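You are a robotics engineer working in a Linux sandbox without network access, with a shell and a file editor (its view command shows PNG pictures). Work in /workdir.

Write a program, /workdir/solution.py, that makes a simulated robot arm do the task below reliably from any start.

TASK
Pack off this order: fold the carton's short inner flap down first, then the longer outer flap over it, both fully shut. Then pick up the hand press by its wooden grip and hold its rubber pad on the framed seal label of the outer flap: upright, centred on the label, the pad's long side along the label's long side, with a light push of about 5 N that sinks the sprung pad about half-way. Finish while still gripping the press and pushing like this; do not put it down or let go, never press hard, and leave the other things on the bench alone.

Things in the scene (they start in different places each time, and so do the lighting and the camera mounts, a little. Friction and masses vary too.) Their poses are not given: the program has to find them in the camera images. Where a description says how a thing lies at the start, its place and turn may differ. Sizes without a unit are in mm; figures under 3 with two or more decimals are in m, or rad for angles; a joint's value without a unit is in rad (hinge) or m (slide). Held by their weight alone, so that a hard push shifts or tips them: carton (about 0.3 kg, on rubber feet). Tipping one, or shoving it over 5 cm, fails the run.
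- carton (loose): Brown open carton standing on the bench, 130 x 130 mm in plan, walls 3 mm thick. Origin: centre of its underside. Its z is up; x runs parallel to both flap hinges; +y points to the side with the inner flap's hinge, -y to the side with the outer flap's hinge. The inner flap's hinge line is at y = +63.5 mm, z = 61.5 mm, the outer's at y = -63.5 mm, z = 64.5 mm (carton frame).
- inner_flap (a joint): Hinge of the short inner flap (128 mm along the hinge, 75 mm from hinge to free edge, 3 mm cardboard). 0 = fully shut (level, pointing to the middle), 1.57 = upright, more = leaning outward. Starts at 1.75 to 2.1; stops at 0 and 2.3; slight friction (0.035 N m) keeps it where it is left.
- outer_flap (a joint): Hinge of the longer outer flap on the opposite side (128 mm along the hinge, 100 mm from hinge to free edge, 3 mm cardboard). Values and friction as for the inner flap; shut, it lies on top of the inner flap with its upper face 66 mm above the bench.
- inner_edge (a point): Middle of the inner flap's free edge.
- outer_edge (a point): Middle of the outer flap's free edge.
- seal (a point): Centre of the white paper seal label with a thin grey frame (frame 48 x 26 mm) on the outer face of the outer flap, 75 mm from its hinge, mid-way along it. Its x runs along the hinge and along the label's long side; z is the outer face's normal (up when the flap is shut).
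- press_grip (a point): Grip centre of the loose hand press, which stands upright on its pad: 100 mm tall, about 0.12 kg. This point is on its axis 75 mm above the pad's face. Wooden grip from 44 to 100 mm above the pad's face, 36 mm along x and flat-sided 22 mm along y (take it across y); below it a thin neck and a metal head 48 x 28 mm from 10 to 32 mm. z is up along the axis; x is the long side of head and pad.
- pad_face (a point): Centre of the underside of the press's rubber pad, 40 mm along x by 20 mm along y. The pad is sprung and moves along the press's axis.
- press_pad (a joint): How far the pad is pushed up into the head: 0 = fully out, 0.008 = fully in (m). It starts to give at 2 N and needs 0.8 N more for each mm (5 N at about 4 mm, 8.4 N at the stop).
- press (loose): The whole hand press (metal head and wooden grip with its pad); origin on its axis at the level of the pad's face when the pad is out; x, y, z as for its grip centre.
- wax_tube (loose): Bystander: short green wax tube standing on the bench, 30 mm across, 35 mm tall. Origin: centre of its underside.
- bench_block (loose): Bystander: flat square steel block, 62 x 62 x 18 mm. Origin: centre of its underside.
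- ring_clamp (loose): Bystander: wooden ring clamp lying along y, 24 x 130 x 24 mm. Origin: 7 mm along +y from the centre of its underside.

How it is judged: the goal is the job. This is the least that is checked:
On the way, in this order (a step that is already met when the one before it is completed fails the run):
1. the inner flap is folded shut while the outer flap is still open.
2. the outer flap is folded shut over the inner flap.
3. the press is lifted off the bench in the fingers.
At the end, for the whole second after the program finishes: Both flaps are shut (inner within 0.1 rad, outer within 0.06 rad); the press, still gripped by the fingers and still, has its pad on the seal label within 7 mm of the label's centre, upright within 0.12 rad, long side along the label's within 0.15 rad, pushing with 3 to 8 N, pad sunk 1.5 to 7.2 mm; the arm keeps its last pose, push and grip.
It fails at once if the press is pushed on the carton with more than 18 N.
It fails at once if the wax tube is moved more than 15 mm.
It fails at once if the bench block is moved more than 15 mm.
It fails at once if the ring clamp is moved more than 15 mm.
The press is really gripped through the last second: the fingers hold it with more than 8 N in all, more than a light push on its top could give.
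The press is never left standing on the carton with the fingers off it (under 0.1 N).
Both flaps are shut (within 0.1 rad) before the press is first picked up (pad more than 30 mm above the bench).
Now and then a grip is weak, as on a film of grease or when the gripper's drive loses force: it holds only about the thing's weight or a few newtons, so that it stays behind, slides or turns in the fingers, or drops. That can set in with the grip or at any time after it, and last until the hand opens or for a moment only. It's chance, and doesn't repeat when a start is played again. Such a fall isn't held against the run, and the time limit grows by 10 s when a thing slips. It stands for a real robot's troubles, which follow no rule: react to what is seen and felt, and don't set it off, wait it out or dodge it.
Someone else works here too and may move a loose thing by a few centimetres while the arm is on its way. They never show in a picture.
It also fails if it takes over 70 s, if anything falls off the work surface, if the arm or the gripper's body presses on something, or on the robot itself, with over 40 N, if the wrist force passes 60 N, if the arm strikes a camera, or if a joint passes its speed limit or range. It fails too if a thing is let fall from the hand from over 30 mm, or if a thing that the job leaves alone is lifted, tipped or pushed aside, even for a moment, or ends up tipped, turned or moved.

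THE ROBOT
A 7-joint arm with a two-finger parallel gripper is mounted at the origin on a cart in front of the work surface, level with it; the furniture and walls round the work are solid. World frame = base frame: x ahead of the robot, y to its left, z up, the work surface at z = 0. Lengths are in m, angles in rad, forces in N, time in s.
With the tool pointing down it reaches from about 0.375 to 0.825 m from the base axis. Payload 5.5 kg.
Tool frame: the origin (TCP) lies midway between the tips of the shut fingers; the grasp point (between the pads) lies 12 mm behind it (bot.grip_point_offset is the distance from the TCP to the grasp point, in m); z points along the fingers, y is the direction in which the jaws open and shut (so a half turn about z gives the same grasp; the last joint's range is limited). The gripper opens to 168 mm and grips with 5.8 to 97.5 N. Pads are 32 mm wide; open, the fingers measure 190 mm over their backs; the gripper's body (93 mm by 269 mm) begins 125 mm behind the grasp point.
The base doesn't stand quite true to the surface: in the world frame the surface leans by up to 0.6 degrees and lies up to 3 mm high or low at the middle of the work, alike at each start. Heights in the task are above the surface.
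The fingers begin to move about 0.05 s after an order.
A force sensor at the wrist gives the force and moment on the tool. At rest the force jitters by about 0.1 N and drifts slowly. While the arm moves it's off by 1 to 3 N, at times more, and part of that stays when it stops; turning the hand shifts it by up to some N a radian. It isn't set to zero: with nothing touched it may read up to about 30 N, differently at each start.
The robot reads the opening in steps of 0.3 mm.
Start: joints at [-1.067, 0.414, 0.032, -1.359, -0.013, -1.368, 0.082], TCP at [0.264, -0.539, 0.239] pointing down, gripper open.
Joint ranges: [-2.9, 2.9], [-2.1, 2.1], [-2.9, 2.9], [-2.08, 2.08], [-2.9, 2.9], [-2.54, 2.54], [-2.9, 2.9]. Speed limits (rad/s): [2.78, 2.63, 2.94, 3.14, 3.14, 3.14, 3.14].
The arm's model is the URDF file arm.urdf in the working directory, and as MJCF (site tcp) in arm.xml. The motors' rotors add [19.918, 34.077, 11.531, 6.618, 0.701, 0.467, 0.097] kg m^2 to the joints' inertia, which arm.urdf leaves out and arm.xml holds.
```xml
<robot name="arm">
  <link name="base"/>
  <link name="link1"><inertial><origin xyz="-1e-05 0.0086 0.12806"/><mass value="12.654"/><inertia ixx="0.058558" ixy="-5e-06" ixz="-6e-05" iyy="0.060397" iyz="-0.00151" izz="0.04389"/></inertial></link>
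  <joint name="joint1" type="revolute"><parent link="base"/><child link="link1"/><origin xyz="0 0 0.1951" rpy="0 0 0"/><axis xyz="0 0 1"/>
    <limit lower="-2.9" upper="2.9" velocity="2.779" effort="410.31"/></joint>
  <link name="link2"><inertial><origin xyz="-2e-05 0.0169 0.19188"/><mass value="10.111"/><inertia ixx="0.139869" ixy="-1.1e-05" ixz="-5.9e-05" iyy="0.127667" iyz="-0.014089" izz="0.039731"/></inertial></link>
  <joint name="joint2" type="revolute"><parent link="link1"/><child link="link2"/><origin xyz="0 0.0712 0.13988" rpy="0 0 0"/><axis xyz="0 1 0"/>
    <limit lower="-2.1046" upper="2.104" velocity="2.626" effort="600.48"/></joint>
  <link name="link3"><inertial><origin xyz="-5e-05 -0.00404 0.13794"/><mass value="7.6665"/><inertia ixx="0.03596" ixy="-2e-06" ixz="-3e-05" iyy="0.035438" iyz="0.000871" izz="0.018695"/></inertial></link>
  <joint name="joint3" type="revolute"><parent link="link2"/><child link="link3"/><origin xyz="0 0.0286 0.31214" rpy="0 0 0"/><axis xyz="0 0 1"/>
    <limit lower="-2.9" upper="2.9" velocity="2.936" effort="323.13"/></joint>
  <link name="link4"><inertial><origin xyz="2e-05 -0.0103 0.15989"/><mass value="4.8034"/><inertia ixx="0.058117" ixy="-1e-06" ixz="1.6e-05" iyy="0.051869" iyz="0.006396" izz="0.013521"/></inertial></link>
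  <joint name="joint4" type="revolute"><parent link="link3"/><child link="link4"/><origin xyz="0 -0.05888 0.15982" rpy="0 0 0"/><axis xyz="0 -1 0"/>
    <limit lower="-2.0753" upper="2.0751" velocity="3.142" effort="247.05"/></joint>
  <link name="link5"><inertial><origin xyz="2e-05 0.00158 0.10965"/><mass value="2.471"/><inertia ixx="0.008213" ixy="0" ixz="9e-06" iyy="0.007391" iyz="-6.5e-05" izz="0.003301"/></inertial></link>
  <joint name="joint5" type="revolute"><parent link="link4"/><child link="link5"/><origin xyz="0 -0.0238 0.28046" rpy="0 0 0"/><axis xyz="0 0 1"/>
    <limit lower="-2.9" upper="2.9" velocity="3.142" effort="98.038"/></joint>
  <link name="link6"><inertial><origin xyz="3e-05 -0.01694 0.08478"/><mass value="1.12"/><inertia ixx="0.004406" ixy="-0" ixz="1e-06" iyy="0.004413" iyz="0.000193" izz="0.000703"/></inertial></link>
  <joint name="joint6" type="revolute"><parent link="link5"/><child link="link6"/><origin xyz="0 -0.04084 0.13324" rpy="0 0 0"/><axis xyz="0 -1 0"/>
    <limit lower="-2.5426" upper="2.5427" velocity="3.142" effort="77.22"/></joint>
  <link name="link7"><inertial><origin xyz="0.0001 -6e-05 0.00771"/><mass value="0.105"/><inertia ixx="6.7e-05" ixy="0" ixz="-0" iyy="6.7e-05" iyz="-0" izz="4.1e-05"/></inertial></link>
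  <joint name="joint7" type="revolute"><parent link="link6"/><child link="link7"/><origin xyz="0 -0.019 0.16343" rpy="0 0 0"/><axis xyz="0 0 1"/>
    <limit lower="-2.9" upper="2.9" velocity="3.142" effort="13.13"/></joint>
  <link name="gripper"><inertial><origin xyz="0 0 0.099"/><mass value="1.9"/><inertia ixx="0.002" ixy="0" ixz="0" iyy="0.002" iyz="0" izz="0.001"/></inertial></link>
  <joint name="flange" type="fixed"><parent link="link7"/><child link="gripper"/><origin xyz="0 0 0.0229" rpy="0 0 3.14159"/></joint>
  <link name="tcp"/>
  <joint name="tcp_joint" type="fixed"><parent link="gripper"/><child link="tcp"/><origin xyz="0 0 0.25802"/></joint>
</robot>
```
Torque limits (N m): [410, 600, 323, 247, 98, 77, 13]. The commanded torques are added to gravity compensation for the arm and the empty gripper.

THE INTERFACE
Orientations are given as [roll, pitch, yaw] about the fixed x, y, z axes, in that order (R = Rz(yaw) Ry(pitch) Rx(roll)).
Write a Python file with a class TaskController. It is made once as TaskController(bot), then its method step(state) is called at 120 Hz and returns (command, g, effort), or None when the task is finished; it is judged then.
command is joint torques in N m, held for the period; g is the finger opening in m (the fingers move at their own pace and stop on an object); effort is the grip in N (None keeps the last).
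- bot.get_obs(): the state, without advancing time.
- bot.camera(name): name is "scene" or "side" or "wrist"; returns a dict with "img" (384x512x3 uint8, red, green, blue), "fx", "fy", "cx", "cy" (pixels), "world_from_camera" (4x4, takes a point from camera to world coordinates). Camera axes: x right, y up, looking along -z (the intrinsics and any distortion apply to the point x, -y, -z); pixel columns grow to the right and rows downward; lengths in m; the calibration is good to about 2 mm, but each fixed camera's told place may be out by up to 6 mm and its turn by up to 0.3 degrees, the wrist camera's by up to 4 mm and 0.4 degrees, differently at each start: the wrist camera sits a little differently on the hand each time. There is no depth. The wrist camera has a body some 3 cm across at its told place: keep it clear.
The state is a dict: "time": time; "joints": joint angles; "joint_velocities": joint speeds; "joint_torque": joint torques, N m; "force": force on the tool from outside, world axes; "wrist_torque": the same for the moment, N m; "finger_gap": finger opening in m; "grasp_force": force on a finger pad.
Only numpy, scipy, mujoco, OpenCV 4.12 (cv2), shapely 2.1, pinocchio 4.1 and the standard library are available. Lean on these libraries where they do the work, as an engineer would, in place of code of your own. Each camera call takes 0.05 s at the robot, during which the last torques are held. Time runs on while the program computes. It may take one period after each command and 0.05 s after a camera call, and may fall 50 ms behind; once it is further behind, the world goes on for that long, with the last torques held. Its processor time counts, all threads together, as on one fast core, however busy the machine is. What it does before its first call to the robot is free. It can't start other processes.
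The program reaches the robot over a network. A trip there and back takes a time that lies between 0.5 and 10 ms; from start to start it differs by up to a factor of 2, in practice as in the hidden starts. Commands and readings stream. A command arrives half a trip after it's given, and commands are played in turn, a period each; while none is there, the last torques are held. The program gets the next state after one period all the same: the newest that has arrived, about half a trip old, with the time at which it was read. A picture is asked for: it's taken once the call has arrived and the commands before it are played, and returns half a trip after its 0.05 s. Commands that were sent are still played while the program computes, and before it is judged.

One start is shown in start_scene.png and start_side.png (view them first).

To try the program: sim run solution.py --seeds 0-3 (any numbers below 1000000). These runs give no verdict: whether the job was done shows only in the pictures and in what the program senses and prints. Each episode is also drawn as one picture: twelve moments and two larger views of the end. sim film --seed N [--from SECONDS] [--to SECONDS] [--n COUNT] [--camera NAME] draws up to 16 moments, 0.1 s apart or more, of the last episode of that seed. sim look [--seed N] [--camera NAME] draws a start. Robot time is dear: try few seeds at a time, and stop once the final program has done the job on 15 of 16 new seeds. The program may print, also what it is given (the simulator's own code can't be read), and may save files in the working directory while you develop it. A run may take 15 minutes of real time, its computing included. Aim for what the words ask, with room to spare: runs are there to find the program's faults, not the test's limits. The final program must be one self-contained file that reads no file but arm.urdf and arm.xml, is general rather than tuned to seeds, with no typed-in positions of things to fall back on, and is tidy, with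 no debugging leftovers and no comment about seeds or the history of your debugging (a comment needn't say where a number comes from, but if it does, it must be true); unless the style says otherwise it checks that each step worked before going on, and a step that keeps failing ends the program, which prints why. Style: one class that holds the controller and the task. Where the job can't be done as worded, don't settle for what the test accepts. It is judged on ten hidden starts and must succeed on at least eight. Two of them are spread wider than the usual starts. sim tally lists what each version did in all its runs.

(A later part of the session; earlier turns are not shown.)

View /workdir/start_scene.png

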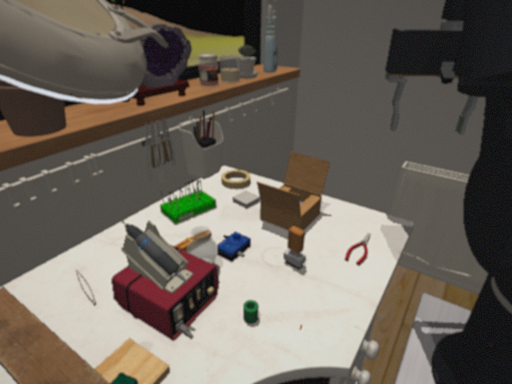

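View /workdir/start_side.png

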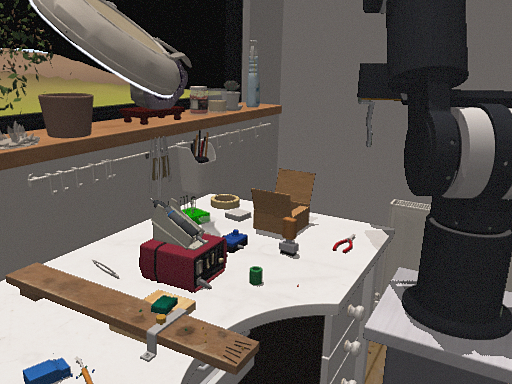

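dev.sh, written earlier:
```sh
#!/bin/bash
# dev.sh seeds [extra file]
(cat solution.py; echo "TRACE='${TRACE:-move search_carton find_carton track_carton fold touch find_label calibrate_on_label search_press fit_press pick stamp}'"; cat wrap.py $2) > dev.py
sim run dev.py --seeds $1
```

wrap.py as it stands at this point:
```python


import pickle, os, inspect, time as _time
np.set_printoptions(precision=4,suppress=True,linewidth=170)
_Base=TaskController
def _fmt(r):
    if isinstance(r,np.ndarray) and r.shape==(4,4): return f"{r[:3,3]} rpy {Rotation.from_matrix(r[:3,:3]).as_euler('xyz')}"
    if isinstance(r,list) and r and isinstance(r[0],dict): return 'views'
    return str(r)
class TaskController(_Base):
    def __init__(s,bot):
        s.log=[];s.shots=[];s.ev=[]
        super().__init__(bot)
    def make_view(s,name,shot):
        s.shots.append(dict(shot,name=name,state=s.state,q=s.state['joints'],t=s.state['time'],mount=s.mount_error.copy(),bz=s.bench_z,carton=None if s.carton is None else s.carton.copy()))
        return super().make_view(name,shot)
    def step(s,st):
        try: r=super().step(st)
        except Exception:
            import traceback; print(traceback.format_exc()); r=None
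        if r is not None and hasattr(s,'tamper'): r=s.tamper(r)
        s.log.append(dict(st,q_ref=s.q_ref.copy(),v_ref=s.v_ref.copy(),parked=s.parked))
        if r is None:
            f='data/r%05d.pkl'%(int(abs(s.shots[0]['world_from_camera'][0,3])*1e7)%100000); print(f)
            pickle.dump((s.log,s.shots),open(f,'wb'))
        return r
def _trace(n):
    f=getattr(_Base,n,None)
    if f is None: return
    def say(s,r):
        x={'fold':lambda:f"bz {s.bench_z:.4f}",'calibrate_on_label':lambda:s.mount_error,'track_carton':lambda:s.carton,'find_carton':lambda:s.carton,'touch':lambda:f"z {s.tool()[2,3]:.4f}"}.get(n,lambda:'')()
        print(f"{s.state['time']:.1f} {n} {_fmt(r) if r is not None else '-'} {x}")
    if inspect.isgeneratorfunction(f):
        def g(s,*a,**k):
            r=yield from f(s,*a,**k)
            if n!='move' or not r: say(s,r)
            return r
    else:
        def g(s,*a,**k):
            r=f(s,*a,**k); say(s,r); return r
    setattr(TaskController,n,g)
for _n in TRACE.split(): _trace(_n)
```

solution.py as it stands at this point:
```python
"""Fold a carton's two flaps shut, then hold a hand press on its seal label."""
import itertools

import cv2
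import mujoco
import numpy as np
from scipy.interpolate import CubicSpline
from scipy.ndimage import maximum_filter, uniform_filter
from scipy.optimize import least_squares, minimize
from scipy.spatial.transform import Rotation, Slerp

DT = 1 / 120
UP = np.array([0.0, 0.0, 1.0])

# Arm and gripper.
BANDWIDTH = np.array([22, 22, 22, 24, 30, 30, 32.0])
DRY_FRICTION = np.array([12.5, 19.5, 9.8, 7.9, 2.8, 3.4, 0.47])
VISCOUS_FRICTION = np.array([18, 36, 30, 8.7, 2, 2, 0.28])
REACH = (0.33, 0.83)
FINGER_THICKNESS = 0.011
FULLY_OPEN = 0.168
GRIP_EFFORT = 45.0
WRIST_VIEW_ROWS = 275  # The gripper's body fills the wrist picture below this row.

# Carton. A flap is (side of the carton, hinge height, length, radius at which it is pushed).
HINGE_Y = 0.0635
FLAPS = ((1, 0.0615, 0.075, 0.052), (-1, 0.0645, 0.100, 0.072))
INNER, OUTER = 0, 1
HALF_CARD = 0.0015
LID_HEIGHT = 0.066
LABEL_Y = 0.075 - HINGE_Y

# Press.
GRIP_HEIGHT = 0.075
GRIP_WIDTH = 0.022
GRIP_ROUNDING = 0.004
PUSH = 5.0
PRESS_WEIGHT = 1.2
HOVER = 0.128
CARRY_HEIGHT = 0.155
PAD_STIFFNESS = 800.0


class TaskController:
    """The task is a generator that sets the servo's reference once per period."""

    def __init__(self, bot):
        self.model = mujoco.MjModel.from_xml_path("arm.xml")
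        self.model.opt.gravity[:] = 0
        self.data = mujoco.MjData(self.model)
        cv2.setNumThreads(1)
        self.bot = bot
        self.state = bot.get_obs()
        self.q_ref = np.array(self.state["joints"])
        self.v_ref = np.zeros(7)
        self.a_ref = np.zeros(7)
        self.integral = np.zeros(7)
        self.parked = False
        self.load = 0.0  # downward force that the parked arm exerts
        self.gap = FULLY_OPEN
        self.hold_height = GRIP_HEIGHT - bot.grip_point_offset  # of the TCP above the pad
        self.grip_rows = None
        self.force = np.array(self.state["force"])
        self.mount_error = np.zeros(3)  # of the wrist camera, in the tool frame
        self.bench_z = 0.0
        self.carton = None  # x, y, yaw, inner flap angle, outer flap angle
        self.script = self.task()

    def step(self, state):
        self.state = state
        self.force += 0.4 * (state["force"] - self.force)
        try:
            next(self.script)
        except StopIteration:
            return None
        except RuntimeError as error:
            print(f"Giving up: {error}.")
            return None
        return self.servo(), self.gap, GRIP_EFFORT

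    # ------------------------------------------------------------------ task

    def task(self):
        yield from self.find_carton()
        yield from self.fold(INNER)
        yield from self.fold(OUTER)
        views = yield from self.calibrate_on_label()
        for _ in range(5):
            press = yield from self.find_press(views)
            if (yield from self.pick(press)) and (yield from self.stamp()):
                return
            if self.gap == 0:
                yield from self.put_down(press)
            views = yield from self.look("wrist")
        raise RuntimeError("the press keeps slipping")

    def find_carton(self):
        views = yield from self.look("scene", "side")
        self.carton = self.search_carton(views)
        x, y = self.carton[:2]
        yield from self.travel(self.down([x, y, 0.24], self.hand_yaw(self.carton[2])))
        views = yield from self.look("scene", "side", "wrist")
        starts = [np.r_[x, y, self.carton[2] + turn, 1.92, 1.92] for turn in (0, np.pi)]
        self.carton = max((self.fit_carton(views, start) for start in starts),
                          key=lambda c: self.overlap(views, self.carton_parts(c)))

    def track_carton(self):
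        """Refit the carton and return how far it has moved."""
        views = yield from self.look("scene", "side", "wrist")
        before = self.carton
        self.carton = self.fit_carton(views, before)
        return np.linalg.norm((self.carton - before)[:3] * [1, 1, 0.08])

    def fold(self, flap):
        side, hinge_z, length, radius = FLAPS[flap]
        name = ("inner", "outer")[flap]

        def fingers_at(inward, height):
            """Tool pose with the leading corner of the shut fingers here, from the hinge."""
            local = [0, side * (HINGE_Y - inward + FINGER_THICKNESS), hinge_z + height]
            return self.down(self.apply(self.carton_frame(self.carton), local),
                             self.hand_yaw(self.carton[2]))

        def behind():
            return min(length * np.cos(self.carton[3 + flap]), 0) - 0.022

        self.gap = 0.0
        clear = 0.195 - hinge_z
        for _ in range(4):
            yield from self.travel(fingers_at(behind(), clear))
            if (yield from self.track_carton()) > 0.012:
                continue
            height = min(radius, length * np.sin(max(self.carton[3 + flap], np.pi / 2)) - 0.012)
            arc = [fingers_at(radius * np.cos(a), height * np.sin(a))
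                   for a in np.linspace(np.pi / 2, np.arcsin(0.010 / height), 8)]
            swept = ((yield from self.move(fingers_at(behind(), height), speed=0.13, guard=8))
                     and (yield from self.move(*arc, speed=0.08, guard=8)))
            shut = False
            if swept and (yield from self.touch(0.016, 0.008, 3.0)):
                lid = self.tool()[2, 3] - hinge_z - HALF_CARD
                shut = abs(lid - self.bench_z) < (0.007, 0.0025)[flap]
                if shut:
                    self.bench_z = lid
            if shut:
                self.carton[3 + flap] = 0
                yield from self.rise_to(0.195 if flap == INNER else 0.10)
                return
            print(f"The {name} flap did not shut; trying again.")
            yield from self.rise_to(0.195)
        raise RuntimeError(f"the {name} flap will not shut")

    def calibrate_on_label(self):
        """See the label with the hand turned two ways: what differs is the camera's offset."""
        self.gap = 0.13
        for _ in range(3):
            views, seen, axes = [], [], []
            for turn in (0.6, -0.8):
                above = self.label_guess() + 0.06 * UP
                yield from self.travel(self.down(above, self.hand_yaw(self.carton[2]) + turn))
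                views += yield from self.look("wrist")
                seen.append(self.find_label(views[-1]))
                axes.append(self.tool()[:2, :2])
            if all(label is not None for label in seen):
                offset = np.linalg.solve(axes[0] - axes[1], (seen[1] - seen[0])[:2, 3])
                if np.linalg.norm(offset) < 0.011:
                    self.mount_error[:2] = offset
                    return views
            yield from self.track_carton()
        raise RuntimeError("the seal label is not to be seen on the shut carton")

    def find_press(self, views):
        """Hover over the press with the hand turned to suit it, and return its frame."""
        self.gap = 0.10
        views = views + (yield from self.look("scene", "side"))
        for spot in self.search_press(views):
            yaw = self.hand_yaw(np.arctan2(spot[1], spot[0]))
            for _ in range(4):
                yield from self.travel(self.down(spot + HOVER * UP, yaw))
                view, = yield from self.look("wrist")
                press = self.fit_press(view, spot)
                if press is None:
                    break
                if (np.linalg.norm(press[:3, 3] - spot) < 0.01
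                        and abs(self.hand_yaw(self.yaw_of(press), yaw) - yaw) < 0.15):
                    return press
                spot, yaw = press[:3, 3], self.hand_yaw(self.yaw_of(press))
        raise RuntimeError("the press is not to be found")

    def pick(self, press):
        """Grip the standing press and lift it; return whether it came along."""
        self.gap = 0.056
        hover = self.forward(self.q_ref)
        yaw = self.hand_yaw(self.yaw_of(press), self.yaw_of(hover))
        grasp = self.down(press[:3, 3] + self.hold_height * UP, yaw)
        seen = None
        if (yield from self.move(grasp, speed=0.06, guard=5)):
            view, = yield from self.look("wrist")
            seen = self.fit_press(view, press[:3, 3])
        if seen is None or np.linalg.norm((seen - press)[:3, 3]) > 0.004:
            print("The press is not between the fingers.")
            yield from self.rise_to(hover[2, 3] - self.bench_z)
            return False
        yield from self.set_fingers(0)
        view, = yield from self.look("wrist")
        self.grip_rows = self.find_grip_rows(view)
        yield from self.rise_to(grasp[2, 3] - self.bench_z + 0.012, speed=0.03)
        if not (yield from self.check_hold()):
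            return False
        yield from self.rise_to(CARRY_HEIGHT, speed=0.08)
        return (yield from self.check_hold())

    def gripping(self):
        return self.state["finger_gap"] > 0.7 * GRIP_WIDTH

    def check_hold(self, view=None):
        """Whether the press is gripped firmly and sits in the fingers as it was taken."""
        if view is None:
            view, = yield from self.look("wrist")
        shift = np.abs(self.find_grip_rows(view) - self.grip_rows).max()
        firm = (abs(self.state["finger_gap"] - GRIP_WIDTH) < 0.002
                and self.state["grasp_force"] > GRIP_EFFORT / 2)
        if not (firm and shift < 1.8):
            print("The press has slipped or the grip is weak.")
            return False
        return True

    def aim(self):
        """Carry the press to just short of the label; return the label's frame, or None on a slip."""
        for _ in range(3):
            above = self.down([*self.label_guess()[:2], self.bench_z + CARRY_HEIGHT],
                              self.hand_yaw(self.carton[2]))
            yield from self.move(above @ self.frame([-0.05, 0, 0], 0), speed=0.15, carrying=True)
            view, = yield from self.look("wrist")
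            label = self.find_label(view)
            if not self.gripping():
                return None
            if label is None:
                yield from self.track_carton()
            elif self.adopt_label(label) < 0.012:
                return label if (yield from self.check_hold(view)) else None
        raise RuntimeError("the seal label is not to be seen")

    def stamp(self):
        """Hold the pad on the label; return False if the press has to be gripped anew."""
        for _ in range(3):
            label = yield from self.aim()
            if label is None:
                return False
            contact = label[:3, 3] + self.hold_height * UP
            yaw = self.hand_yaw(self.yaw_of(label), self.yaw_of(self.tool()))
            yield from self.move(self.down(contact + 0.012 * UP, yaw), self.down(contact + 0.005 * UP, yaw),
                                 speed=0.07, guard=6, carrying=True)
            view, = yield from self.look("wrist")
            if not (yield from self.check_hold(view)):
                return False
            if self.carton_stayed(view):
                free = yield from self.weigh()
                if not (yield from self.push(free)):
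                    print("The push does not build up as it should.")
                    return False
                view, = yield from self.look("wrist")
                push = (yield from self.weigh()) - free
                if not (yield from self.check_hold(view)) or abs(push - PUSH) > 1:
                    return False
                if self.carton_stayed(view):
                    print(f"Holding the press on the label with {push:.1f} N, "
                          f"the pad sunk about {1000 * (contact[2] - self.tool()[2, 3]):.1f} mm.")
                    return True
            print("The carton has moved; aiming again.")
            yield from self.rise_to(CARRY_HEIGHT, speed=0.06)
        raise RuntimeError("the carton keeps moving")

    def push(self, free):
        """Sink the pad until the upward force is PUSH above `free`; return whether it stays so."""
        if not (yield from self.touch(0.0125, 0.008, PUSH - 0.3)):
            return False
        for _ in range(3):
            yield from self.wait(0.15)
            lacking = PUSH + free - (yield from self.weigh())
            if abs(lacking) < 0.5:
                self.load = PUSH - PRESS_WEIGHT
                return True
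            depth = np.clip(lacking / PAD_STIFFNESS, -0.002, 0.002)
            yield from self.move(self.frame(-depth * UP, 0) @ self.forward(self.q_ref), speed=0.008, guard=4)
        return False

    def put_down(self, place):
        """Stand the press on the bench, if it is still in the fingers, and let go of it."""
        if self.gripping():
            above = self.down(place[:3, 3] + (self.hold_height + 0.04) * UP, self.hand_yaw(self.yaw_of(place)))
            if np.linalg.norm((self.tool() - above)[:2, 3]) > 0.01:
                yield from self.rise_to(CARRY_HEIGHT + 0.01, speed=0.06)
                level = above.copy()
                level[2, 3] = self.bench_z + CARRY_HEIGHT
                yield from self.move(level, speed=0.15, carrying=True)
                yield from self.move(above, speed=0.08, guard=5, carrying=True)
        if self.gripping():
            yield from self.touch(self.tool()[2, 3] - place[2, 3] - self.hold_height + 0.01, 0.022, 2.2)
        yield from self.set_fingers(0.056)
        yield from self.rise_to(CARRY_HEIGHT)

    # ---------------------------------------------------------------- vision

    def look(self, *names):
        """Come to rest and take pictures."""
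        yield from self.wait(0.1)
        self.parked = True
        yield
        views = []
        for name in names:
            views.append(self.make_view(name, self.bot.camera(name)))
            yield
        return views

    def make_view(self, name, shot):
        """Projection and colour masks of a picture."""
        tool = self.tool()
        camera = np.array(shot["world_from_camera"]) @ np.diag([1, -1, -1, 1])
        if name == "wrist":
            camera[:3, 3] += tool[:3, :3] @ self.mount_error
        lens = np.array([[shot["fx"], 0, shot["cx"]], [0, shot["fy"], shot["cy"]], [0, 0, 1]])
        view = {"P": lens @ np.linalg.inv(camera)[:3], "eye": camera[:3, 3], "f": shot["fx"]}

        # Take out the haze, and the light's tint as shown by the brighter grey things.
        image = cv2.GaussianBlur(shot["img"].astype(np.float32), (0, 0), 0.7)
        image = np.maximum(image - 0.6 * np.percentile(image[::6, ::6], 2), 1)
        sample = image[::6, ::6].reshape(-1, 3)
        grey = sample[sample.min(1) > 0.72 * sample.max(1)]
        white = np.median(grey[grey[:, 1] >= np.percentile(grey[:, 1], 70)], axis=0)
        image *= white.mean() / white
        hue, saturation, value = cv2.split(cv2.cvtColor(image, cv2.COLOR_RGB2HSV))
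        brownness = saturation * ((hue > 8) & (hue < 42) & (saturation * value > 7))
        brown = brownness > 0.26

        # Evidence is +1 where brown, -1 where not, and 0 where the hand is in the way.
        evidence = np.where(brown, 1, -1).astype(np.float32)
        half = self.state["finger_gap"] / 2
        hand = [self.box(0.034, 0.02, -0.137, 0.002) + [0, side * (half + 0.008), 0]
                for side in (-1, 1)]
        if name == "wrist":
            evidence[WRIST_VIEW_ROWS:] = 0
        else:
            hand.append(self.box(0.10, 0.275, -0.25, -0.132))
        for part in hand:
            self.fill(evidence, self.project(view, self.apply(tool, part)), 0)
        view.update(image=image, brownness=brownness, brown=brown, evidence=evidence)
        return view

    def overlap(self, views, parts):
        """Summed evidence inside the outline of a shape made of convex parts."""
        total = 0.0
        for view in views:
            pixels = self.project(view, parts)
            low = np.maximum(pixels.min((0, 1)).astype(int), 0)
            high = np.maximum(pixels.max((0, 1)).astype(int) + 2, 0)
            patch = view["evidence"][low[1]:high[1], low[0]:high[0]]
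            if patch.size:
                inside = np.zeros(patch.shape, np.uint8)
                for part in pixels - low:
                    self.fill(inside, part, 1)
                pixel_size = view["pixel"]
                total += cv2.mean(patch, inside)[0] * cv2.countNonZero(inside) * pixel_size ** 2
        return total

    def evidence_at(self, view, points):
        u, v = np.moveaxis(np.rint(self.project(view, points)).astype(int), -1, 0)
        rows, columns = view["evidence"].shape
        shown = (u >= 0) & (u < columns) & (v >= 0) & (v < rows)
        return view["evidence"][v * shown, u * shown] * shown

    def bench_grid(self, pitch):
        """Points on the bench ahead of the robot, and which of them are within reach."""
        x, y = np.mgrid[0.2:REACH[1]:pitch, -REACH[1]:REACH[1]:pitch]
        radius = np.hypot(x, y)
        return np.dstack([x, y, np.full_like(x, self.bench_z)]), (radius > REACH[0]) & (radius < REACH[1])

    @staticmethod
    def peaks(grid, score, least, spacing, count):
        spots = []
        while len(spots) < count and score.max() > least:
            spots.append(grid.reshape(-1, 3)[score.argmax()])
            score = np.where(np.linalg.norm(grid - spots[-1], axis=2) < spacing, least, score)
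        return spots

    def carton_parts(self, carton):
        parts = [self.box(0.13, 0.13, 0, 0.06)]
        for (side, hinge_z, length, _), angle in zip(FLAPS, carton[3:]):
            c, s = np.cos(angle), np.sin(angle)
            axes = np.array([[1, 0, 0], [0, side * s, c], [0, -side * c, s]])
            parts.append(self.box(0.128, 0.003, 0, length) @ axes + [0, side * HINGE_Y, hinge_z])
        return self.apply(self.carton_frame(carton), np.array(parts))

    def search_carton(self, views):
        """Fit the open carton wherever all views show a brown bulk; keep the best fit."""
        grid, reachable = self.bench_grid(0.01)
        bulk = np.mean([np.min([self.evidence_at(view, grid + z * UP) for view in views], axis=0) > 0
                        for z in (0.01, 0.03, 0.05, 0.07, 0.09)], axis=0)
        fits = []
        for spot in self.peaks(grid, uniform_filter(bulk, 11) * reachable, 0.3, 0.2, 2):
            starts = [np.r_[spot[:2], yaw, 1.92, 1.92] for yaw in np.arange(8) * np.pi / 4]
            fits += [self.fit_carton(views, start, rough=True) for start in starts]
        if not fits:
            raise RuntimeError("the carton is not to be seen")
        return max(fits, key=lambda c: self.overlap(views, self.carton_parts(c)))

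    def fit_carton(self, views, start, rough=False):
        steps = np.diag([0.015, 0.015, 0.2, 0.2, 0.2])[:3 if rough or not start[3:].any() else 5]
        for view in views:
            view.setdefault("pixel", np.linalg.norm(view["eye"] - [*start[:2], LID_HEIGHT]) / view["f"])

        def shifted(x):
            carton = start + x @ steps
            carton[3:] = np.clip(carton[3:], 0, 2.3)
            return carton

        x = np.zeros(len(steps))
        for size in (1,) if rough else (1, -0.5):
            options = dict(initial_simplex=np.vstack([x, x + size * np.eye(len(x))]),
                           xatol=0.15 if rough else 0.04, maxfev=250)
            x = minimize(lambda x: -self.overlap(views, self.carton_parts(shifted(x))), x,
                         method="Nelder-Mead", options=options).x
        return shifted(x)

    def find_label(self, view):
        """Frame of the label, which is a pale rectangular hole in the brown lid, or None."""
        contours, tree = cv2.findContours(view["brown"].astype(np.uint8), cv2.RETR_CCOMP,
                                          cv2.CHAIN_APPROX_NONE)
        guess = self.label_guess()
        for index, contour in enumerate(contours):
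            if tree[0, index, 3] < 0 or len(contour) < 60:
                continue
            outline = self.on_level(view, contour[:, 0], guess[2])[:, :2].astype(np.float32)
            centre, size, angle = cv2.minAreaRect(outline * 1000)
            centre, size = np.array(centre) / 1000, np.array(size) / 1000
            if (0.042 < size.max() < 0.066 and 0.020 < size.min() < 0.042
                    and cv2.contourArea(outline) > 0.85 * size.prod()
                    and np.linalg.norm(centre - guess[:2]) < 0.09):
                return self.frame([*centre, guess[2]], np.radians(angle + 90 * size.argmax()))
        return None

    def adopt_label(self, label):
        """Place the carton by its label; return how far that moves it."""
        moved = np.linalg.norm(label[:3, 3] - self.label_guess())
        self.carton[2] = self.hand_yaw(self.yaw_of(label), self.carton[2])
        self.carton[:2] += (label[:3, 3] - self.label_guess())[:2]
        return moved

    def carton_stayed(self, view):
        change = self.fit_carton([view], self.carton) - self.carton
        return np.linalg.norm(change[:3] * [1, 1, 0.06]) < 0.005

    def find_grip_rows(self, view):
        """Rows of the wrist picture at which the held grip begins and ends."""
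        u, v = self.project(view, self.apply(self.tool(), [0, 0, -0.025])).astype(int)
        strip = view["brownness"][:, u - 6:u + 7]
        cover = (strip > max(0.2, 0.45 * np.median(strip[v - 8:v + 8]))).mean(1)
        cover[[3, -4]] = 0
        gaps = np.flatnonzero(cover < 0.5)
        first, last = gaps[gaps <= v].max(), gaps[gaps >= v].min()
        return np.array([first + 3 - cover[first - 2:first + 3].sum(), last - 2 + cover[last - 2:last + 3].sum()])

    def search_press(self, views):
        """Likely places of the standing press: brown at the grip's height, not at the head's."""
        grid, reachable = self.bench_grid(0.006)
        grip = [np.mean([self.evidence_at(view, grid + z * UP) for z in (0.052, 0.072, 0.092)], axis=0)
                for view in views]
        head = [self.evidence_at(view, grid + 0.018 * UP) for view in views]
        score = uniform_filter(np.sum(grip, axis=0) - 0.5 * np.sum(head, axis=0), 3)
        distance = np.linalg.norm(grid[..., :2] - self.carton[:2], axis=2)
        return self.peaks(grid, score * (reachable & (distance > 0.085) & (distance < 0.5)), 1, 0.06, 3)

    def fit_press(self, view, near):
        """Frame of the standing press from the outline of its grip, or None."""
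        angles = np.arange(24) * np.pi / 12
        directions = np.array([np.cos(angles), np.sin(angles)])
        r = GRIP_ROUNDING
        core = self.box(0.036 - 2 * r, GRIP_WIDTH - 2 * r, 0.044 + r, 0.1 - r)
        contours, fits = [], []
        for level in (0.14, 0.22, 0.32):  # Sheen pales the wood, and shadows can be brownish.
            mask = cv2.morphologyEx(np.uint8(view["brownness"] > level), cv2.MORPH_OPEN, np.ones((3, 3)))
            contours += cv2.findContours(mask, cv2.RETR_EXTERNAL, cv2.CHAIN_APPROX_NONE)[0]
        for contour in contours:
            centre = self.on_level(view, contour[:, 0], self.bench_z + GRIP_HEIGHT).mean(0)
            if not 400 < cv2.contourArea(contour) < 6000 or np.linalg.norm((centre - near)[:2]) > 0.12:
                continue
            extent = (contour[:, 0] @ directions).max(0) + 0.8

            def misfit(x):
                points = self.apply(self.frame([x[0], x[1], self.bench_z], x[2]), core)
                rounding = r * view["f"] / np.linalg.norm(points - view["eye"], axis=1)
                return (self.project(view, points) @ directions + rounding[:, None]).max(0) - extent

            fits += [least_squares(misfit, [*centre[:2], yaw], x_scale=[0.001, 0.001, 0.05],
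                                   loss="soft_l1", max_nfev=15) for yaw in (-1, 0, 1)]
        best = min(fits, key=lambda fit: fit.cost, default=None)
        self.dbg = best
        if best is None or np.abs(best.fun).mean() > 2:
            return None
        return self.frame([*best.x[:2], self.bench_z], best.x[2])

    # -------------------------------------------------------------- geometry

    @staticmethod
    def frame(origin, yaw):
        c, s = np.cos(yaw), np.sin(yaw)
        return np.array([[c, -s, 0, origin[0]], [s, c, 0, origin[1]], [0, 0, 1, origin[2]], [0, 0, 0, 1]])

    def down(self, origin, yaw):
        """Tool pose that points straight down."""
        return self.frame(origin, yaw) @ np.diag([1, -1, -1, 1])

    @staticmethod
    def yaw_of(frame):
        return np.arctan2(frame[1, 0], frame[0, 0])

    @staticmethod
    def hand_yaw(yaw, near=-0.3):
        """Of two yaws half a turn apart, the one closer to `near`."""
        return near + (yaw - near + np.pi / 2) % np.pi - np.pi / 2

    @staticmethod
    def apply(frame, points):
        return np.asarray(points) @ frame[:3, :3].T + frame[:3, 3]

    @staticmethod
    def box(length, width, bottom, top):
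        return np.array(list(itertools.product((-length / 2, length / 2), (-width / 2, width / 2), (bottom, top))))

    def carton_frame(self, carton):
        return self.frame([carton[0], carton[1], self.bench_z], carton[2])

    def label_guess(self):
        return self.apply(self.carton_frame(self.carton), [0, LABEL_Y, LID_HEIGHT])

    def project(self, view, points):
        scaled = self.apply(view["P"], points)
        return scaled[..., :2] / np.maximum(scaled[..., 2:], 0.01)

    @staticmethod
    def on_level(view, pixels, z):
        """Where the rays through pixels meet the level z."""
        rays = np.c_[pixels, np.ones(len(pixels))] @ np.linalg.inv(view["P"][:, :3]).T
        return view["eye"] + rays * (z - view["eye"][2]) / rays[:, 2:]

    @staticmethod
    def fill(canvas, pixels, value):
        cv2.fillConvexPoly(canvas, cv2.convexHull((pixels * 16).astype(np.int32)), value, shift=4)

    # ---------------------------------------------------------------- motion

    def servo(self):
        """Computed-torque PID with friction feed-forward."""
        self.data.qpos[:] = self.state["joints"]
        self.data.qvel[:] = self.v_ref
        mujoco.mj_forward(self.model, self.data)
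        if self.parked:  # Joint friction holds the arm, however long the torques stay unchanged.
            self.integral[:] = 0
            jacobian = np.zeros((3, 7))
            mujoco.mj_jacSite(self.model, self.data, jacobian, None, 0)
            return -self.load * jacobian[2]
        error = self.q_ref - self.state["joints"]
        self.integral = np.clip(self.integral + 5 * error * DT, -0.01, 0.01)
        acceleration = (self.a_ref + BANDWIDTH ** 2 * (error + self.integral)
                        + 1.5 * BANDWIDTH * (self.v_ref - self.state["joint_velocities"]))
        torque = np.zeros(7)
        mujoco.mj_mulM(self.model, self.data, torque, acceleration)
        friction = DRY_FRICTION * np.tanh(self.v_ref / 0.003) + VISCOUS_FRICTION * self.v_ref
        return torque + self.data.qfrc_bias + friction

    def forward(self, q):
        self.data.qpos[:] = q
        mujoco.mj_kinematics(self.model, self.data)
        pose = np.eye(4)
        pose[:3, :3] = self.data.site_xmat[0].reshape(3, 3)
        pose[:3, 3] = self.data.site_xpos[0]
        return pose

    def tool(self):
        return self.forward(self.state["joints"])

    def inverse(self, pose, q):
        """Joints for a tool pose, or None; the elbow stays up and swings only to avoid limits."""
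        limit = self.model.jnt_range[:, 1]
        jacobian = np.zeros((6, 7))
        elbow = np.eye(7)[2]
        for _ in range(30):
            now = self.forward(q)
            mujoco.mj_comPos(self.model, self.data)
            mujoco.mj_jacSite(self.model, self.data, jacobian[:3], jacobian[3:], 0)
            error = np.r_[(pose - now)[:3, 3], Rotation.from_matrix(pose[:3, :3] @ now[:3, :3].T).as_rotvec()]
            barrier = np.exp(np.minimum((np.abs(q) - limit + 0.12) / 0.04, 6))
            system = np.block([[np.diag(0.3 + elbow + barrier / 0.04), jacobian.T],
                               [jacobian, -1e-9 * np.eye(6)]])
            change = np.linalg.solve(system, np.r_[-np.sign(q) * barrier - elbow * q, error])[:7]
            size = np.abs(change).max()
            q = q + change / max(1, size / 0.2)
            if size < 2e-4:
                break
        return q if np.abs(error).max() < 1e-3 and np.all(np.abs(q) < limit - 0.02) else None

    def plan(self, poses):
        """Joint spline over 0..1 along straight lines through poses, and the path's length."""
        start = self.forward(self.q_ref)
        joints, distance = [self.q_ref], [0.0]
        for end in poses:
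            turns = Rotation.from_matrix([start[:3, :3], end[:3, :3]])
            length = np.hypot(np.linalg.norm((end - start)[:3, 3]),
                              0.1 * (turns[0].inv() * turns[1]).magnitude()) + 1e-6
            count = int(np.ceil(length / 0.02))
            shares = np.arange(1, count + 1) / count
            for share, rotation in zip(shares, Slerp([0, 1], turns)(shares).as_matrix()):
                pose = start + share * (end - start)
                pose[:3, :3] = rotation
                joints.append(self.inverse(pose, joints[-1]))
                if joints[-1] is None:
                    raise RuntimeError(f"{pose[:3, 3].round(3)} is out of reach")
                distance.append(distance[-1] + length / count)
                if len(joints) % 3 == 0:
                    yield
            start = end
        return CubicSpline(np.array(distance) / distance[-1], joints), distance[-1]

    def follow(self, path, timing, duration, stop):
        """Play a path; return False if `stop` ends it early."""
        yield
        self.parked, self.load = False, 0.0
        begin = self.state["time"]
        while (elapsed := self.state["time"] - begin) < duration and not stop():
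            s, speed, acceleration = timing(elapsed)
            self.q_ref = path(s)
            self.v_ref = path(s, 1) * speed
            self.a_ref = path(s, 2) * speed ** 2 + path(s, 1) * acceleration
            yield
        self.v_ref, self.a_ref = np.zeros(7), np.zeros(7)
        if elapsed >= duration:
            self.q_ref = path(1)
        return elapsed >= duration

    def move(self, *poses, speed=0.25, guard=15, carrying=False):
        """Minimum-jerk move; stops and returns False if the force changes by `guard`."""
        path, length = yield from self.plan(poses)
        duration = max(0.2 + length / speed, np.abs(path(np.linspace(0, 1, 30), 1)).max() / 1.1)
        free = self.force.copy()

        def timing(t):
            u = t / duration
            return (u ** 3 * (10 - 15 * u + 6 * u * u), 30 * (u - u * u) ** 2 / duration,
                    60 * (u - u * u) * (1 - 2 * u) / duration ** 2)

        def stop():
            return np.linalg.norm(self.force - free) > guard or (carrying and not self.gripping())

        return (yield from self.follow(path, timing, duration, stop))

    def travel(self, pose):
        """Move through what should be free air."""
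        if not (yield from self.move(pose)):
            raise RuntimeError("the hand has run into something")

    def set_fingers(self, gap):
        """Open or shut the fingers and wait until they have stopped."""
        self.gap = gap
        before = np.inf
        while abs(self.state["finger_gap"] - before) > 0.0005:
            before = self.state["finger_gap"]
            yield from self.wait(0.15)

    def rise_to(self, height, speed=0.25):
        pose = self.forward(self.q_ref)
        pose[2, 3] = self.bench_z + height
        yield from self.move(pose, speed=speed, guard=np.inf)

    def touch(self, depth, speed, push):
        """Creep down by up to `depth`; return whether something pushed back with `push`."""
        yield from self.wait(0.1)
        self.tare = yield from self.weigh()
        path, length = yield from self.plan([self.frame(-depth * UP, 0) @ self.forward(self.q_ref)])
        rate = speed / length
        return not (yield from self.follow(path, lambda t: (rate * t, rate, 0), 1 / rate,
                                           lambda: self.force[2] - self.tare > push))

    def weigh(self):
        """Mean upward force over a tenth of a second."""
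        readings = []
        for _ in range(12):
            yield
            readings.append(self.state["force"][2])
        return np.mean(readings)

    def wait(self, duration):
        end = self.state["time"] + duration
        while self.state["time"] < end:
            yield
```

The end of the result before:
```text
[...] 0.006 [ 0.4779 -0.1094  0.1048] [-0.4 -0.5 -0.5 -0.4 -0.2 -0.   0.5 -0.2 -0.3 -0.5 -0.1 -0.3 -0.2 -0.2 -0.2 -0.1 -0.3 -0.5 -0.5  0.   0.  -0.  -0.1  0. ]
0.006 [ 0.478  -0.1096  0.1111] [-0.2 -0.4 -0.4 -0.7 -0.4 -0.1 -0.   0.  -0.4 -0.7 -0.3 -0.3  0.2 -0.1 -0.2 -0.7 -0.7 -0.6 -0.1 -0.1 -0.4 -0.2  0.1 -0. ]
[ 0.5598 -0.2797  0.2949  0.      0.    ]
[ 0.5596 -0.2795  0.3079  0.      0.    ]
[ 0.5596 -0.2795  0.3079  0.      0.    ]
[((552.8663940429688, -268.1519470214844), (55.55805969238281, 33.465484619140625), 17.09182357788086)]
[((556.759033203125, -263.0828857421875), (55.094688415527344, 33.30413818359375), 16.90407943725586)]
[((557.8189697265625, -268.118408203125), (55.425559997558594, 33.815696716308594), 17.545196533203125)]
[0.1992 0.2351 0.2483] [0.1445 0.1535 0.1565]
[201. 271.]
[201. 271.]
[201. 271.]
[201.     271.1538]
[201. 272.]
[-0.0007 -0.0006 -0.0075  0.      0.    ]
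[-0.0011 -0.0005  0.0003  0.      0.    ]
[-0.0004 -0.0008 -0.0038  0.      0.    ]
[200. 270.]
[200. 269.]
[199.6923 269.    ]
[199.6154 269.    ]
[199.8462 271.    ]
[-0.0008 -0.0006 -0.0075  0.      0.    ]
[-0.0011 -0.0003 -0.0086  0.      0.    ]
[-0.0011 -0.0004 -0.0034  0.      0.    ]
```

```bash
cd /workdir; python3 - <<'E'
s=open('solution.py').read()
def R(a,b,n=1):
    global s
    assert s.count(a)>=1,a
    s=s.replace(a,b)
R("GRIP_ROUNDING = 0.004","GRIP_ROUNDING = 0.005")
R("0.042 < size.max() < 0.066 and 0.020 < size.min() < 0.042","np.abs(np.sort(size) - LABEL_PAPER).max() < 0.004")
R("LABEL_Y = 0.075 - HINGE_Y\n","LABEL_Y = 0.075 - HINGE_Y\nLABEL_PAPER = (0.033, 0.055)  # the frame and its white margin\n")
a=s.index("    def check_hold");b=s.index("    def aim(")
s=s[:a]+'''    def held_well(self, view, over_label=False):
        """Whether the press is gripped firmly and sits in the fingers as it was taken."""
        shift = np.abs(self.find_grip_rows(view) - self.grip_rows)
        if over_label:  # The grip's far edge merges with the brown lid.
            shift = shift[:1]
        well = (shift.max() < 2 and abs(self.state["finger_gap"] - GRIP_WIDTH) < 0.002
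                and self.state["grasp_force"] > GRIP_EFFORT / 2)
        if not well:
            print("The press has slipped or the grip is weak.")
        return well

'''+s[b:]
R('''        if not (yield from self.check_hold()):
''','''        view, = yield from self.look("wrist")
        if not self.held_well(view):
''')
R('''        return (yield from self.check_hold())''','''        view, = yield from self.look("wrist")
        return self.held_well(view)''')
R("return label if (yield from self.check_hold(view))","return label if self.held_well(view)")
R('''                view, = yield from self.look("wrist")
                push = (yield from self.weigh()) - free
''','''                before = (yield from self.weigh()) - free
                yield from self.wait(0.3)
                view, = yield from self.look("wrist")
                push = (yield from self.weigh()) - free
''')
R("or abs(push - PUSH) > 1:","or abs(push - before) > 0.6:")
R("(yield from self.check_hold(view))","self.held_well(view, over_label=True)")
open('solution.py','w').write(s)
s=open('wrap.py').read()
R("x={","x={'held_well':lambda:(s.rows,s.state['finger_gap'],round(s.state['grasp_force'],1)),")
R("    def step(s,st):","    def find_grip_rows(s,v):\n        s.rows=super().find_grip_rows(v); return s.rows\n    def step(s,st):")
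open('wrap.py','w').write(s)
E
sed -i 's/TRACE:-[a-z_ ]*/TRACE:-move find_carton track_carton touch calibrate_on_label search_press fit_press held_well put_down aim/' dev.sh; ./dev.sh 2-7
```

```text
seed 2: ran (30.0 s, 0.3 s of it while the program computed)
  peaks (forces smoothed over 0.04 s; joint_speed as a share of its limit): {'wrist_N': 8.11, 'joint_speed': 0.66}; upsets: ['press was moved 19 mm at 4.3 s']
  printed:
    2.8 find_carton - [ 0.5228 -0.159   6.0121  1.8228  2.1225]
    3.9 track_carton 0.00018485903586915495 [ 0.5229 -0.1588  6.0129  2.0148  2.1155]
    7.8 touch True z 0.0633
    9.8 track_carton 0.0035767006239788885 [ 0.5235 -0.1622  6.0248  0.      2.0753]
    14.1 touch True z 0.0662
    16.7 calibrate_on_label views [ 0.0039 -0.0001  0.    ]
    16.9 search_press [array([0.458 , 0.01  , 0.0002]), array([ 0.428 , -0.116 ,  0.0002]), array([ 0.446 , -0.056 ,  0.0002])] 
    18.1 fit_press [0.4529 0.0065 0.0002] rpy [0.     0.     0.9593] 
    19.2 fit_press [0.4525 0.0068 0.0002] rpy [0.     0.     0.9434] 
    20.7 fit_press [0.4524 0.007  0.0002] rpy [ 0.      0.     -2.1837] 
    22.1 held_well True (array([201.    , 270.2308]), 0.021714, 44.9)
    23.5 held_well True (array([201., 270.]), 0.021714, 44.9)
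    25.2 held_well True (array([201.    , 270.4615]), 0.021714, 44.9)
    25.2 aim [ 0.5265 -0.1584  0.0662] rpy [0.     0.     2.8786] 
    26.4 held_well True (array([201.    , 270.7692]), 0.021714, 44.9)
    27.7 touch True z 0.1270
    28.6 held_well True (array([201., 271.]), 0.021714, 44.9)
    Holding the press on the label with 4.8 N, the pad sunk about 2.7 mm.
    data/r48424.pkl
seed 3: ran (30.09 s, 0.19 s of it while the program computed)
  peaks (forces smoothed over 0.04 s; joint_speed as a share of its limit): {'wrist_N': 7.58, 'joint_speed': 0.66}; upsets: ['press was moved 25 mm at 1.9 s']
  printed:
    2.6 find_carton - [ 0.5462 -0.2567  0.1865  1.8437  1.898 ]
    3.6 track_carton 0.0007642931990283049 [ 0.5466 -0.2571  0.1795  1.8587  1.8937]
    7.4 touch True z 0.0631
    9.3 track_carton 0.002822670983529104 [ 0.5455 -0.2545  0.1863  0.      1.9748]
    13.6 touch True z 0.0662
    16.1 calibrate_on_label views [0.0018 0.0015 0.    ]
    16.4 search_press [array([ 0.44  , -0.098 ,  0.0002]), array([ 0.5   , -0.158 ,  0.0002]), array([ 0.56  , -0.146 ,  0.0002])] 
    17.5 fit_press [ 0.4388 -0.0918  0.0002] rpy [ 0.      0.     -1.5803] 
    18.9 fit_press [ 0.4381 -0.0923  0.0002] rpy [0.     0.     1.5911] 
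    20.4 fit_press [ 0.4378 -0.0923  0.0002] rpy [0.     0.     1.5965] 
    21.8 held_well True (array([198., 268.]), 0.021714, 44.9)
    23.2 held_well True (array([198.    , 267.8462]), 0.021714, 44.9)
    25.3 held_well True (array([198., 267.]), 0.021714, 44.9)
    25.3 aim [ 0.5439 -0.2433  0.0662] rpy [0.     0.     0.1757] 
    26.5 held_well True (array([198., 267.]), 0.021714, 44.9)
    27.8 touch True z 0.1270
    28.7 held_well True (array([198., 270.]), 0.021714, 44.9)
    Holding the press on the label with 4.8 N, the pad sunk about 2.7 mm.
    data/r43749.pkl
seed 4: ran (30.44 s, 0.27 s of it while the program computed)
  peaks (forces smoothed over 0.04 s; joint_speed as a share of its limit): {'wrist_N': 6.62, 'joint_speed': 0.66}
  printed:
    2.4 find_carton - [ 0.5296 -0.3048  5.9936  2.0034  1.8223]
    3.5 track_carton 0.0007774862666074098 [ 0.5298 -0.3054  5.9995  2.0168  1.842 ]
    7.4 touch True z 0.0630
    9.3 track_carton 0.0019840693516510006 [ 0.5283 -0.3043  6.0055  0.      1.8695]
    13.4 touch True z 0.0660
    16.0 calibrate_on_label views [-0.0003  0.0012  0.    ]
    16.2 search_press [array([ 0.416, -0.026, -0.   ]), array([ 0.434, -0.242, -0.   ]), array([ 0.452, -0.176, -0.   ])] 
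    17.9 fit_press [ 0.4197 -0.017  -0.    ] rpy [0.    0.    0.932] 
    18.9 fit_press [ 0.4195 -0.0168 -0.    ] rpy [0.     0.     0.9627] 
    20.4 fit_press [ 0.42   -0.0161 -0.    ] rpy [ 0.      0.     -2.1989] 
    21.8 held_well True (array([195., 264.]), 0.021714, 45.0)
    23.2 held_well True (array([195., 263.]), 0.021714, 45.0)
    25.6 held_well True (array([195., 264.]), 0.021714, 45.0)
    25.6 aim [ 0.5305 -0.2929  0.066 ] rpy [0.     0.     2.8769] 
    26.8 held_well True (array([195.    , 263.6923]), 0.021714, 45.0)
    28.1 touch True z 0.1265
    29.1 held_well True (array([195.    , 266.8462]), 0.021714, 45.0)
    Holding the press on the label with 4.8 N, the pad sunk about 3.0 mm.
    data/r08083.pkl
seed 5: ran (29.25 s, 0.23 s of it while the program computed)
  peaks (forces smoothed over 0.04 s; joint_speed as a share of its limit): {'wrist_N': 7.01, 'joint_speed': 0.66}
  printed:
    2.8 find_carton - [ 0.4553 -0.1491  6.5434  2.1336  1.673 ]
    3.9 track_carton 0.0005097795139191385 [ 0.4551 -0.1486  6.5431  2.1384  1.6585]
    7.9 touch True z 0.0629
    9.7 track_carton 0.002247400750116033 [ 0.4565 -0.1504  6.5446  0.      1.7127]
    13.6 touch True z 0.0659
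    16.2 calibrate_on_label views [-0.0023 -0.0001  0.    ]
    16.4 search_press [array([ 0.458 ,  0.064 , -0.0001]), array([ 0.416 , -0.038 , -0.0001]), array([ 0.698 , -0.188 , -0.0001])] 
    17.7 fit_press [ 0.4554  0.0698 -0.0001] rpy [0.     0.     0.4924] 
    18.2 fit_press [ 0.4552  0.07   -0.0001] rpy [0.     0.     0.5149] 
    19.7 fit_press [ 0.4554  0.0699 -0.0001] rpy [0.     0.     0.5177] 
    21.1 held_well True (array([193.0769, 262.    ]), 0.021714, 44.9)
    22.5 held_well True (array([193., 262.]), 0.021714, 44.9)
    24.4 held_well True (array([193., 262.]), 0.021714, 44.9)
    24.4 aim [ 0.449  -0.1364  0.0659] rpy [0.     0.     0.2712] 
    25.6 held_well True (array([193., 262.]), 0.021714, 44.9)
    27.0 touch True z 0.1262
    27.9 held_well True (array([193., 266.]), 0.021714, 44.9)
    Holding the press on the label with 4.7 N, the pad sunk about 3.3 mm.
    data/r64447.pkl
seed 6: ran (31.77 s, 0.27 s of it while the program computed)
  peaks (forces smoothed over 0.04 s; joint_speed as a share of its limit): {'wrist_N': 6.56, 'joint_speed': 0.66}
  printed:
    2.6 find_carton - [ 0.5974 -0.2833 -0.0737  2.1035  1.9411]
    3.8 track_carton 0.0016769241707258985 [ 0.5972 -0.2816 -0.0728  2.0663  1.9195]
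    7.7 touch True z 0.0634
    9.6 track_carton 0.002020648240781384 [ 0.5964 -0.2816 -0.0498  0.0336  1.9844]
    13.9 touch True z 0.0664
    16.5 calibrate_on_label views [0.0026 0.0001 0.    ]
    16.7 search_press [array([0.464 , 0.016 , 0.0004]), array([ 0.59  , -0.164 ,  0.0004]), array([ 0.512 , -0.218 ,  0.0004])] 
    18.4 fit_press [0.4628 0.0104 0.0004] rpy [ 0.      0.     -1.5407] 
    20.1 fit_press [0.4623 0.01   0.0004] rpy [ 0.      0.     -1.5281] 
    21.5 fit_press [0.4621 0.0101 0.0004] rpy [0.    0.    1.617] 
    22.9 held_well True (array([199., 269.]), 0.021714, 45.0)
    24.3 held_well True (array([199., 269.]), 0.021714, 45.0)
    26.9 held_well True (array([199., 269.]), 0.021714, 45.0)
    26.9 aim [ 0.599  -0.2709  0.0664] rpy [0.     0.     3.0828] 
    28.2 held_well True (array([199., 269.]), 0.021714, 45.0)
    29.5 touch True z 0.1273
    30.4 held_well True (array([199., 272.]), 0.021714, 45.0)
    Holding the press on the label with 4.7 N, the pad sunk about 2.6 mm.
    data/r71535.pkl
seed 7: ran (29.45 s, 0.25 s of it while the program computed)
  peaks (forces smoothed over 0.04 s; joint_speed as a share of its limit): {'wrist_N': 7.58, 'joint_speed': 0.66}
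  printed:
    2.6 find_carton - [ 0.5083 -0.198  -0.1802  1.8646  2.0229]
    3.7 track_carton 0.00027317182712783715 [ 0.5085 -0.1982 -0.1803  1.87    2.0316]
    7.5 touch True z 0.0631
    9.5 track_carton 0.0015504410884788825 [ 0.5083 -0.1968 -0.175   0.      2.058 ]
    13.8 touch True z 0.0661
    16.4 calibrate_on_label views [0.0021 0.0019 0.    ]
    16.6 search_press [array([0.428 , 0.022 , 0.0001]), array([ 0.416 , -0.158 ,  0.0001]), array([ 0.434 , -0.098 ,  0.0001])] 
    18.0 fit_press [0.4304 0.0264 0.0001] rpy [ 0.      0.     -0.0487] 
    19.5 fit_press [0.4308 0.0264 0.0001] rpy [ 0.      0.     -0.0334] 
    20.9 held_well True (array([199., 268.]), 0.021714, 44.9)
    22.3 held_well True (array([199., 268.]), 0.021714, 44.9)
    24.1 held_well True (array([198.7692, 268.    ]), 0.021714, 44.9)
    24.1 aim [ 0.512  -0.1882  0.0661] rpy [0.     0.     2.9661] 
    25.4 held_well True (array([198.8462, 268.    ]), 0.021714, 44.9)
    26.6 touch True z 0.1269
    28.1 held_well True (array([199., 271.]), 0.021714, 44.9)
    Holding the press on the label with 4.8 N, the pad sunk about 3.2 mm.
    data/r56325.pkl
seed 2 drawn, picture: /workdir/pics/film_11_2.png
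seed 3 drawn, picture: /workdir/pics/film_11_3.png
seed 4 drawn, picture: /workdir/pics/film_11_4.png
seed 5 drawn, picture: /workdir/pics/film_11_5.png
seed 6 drawn, picture: /workdir/pics/film_11_6.png
seed 7 drawn, picture: /workdir/pics/film_11_7.png
6 run
```

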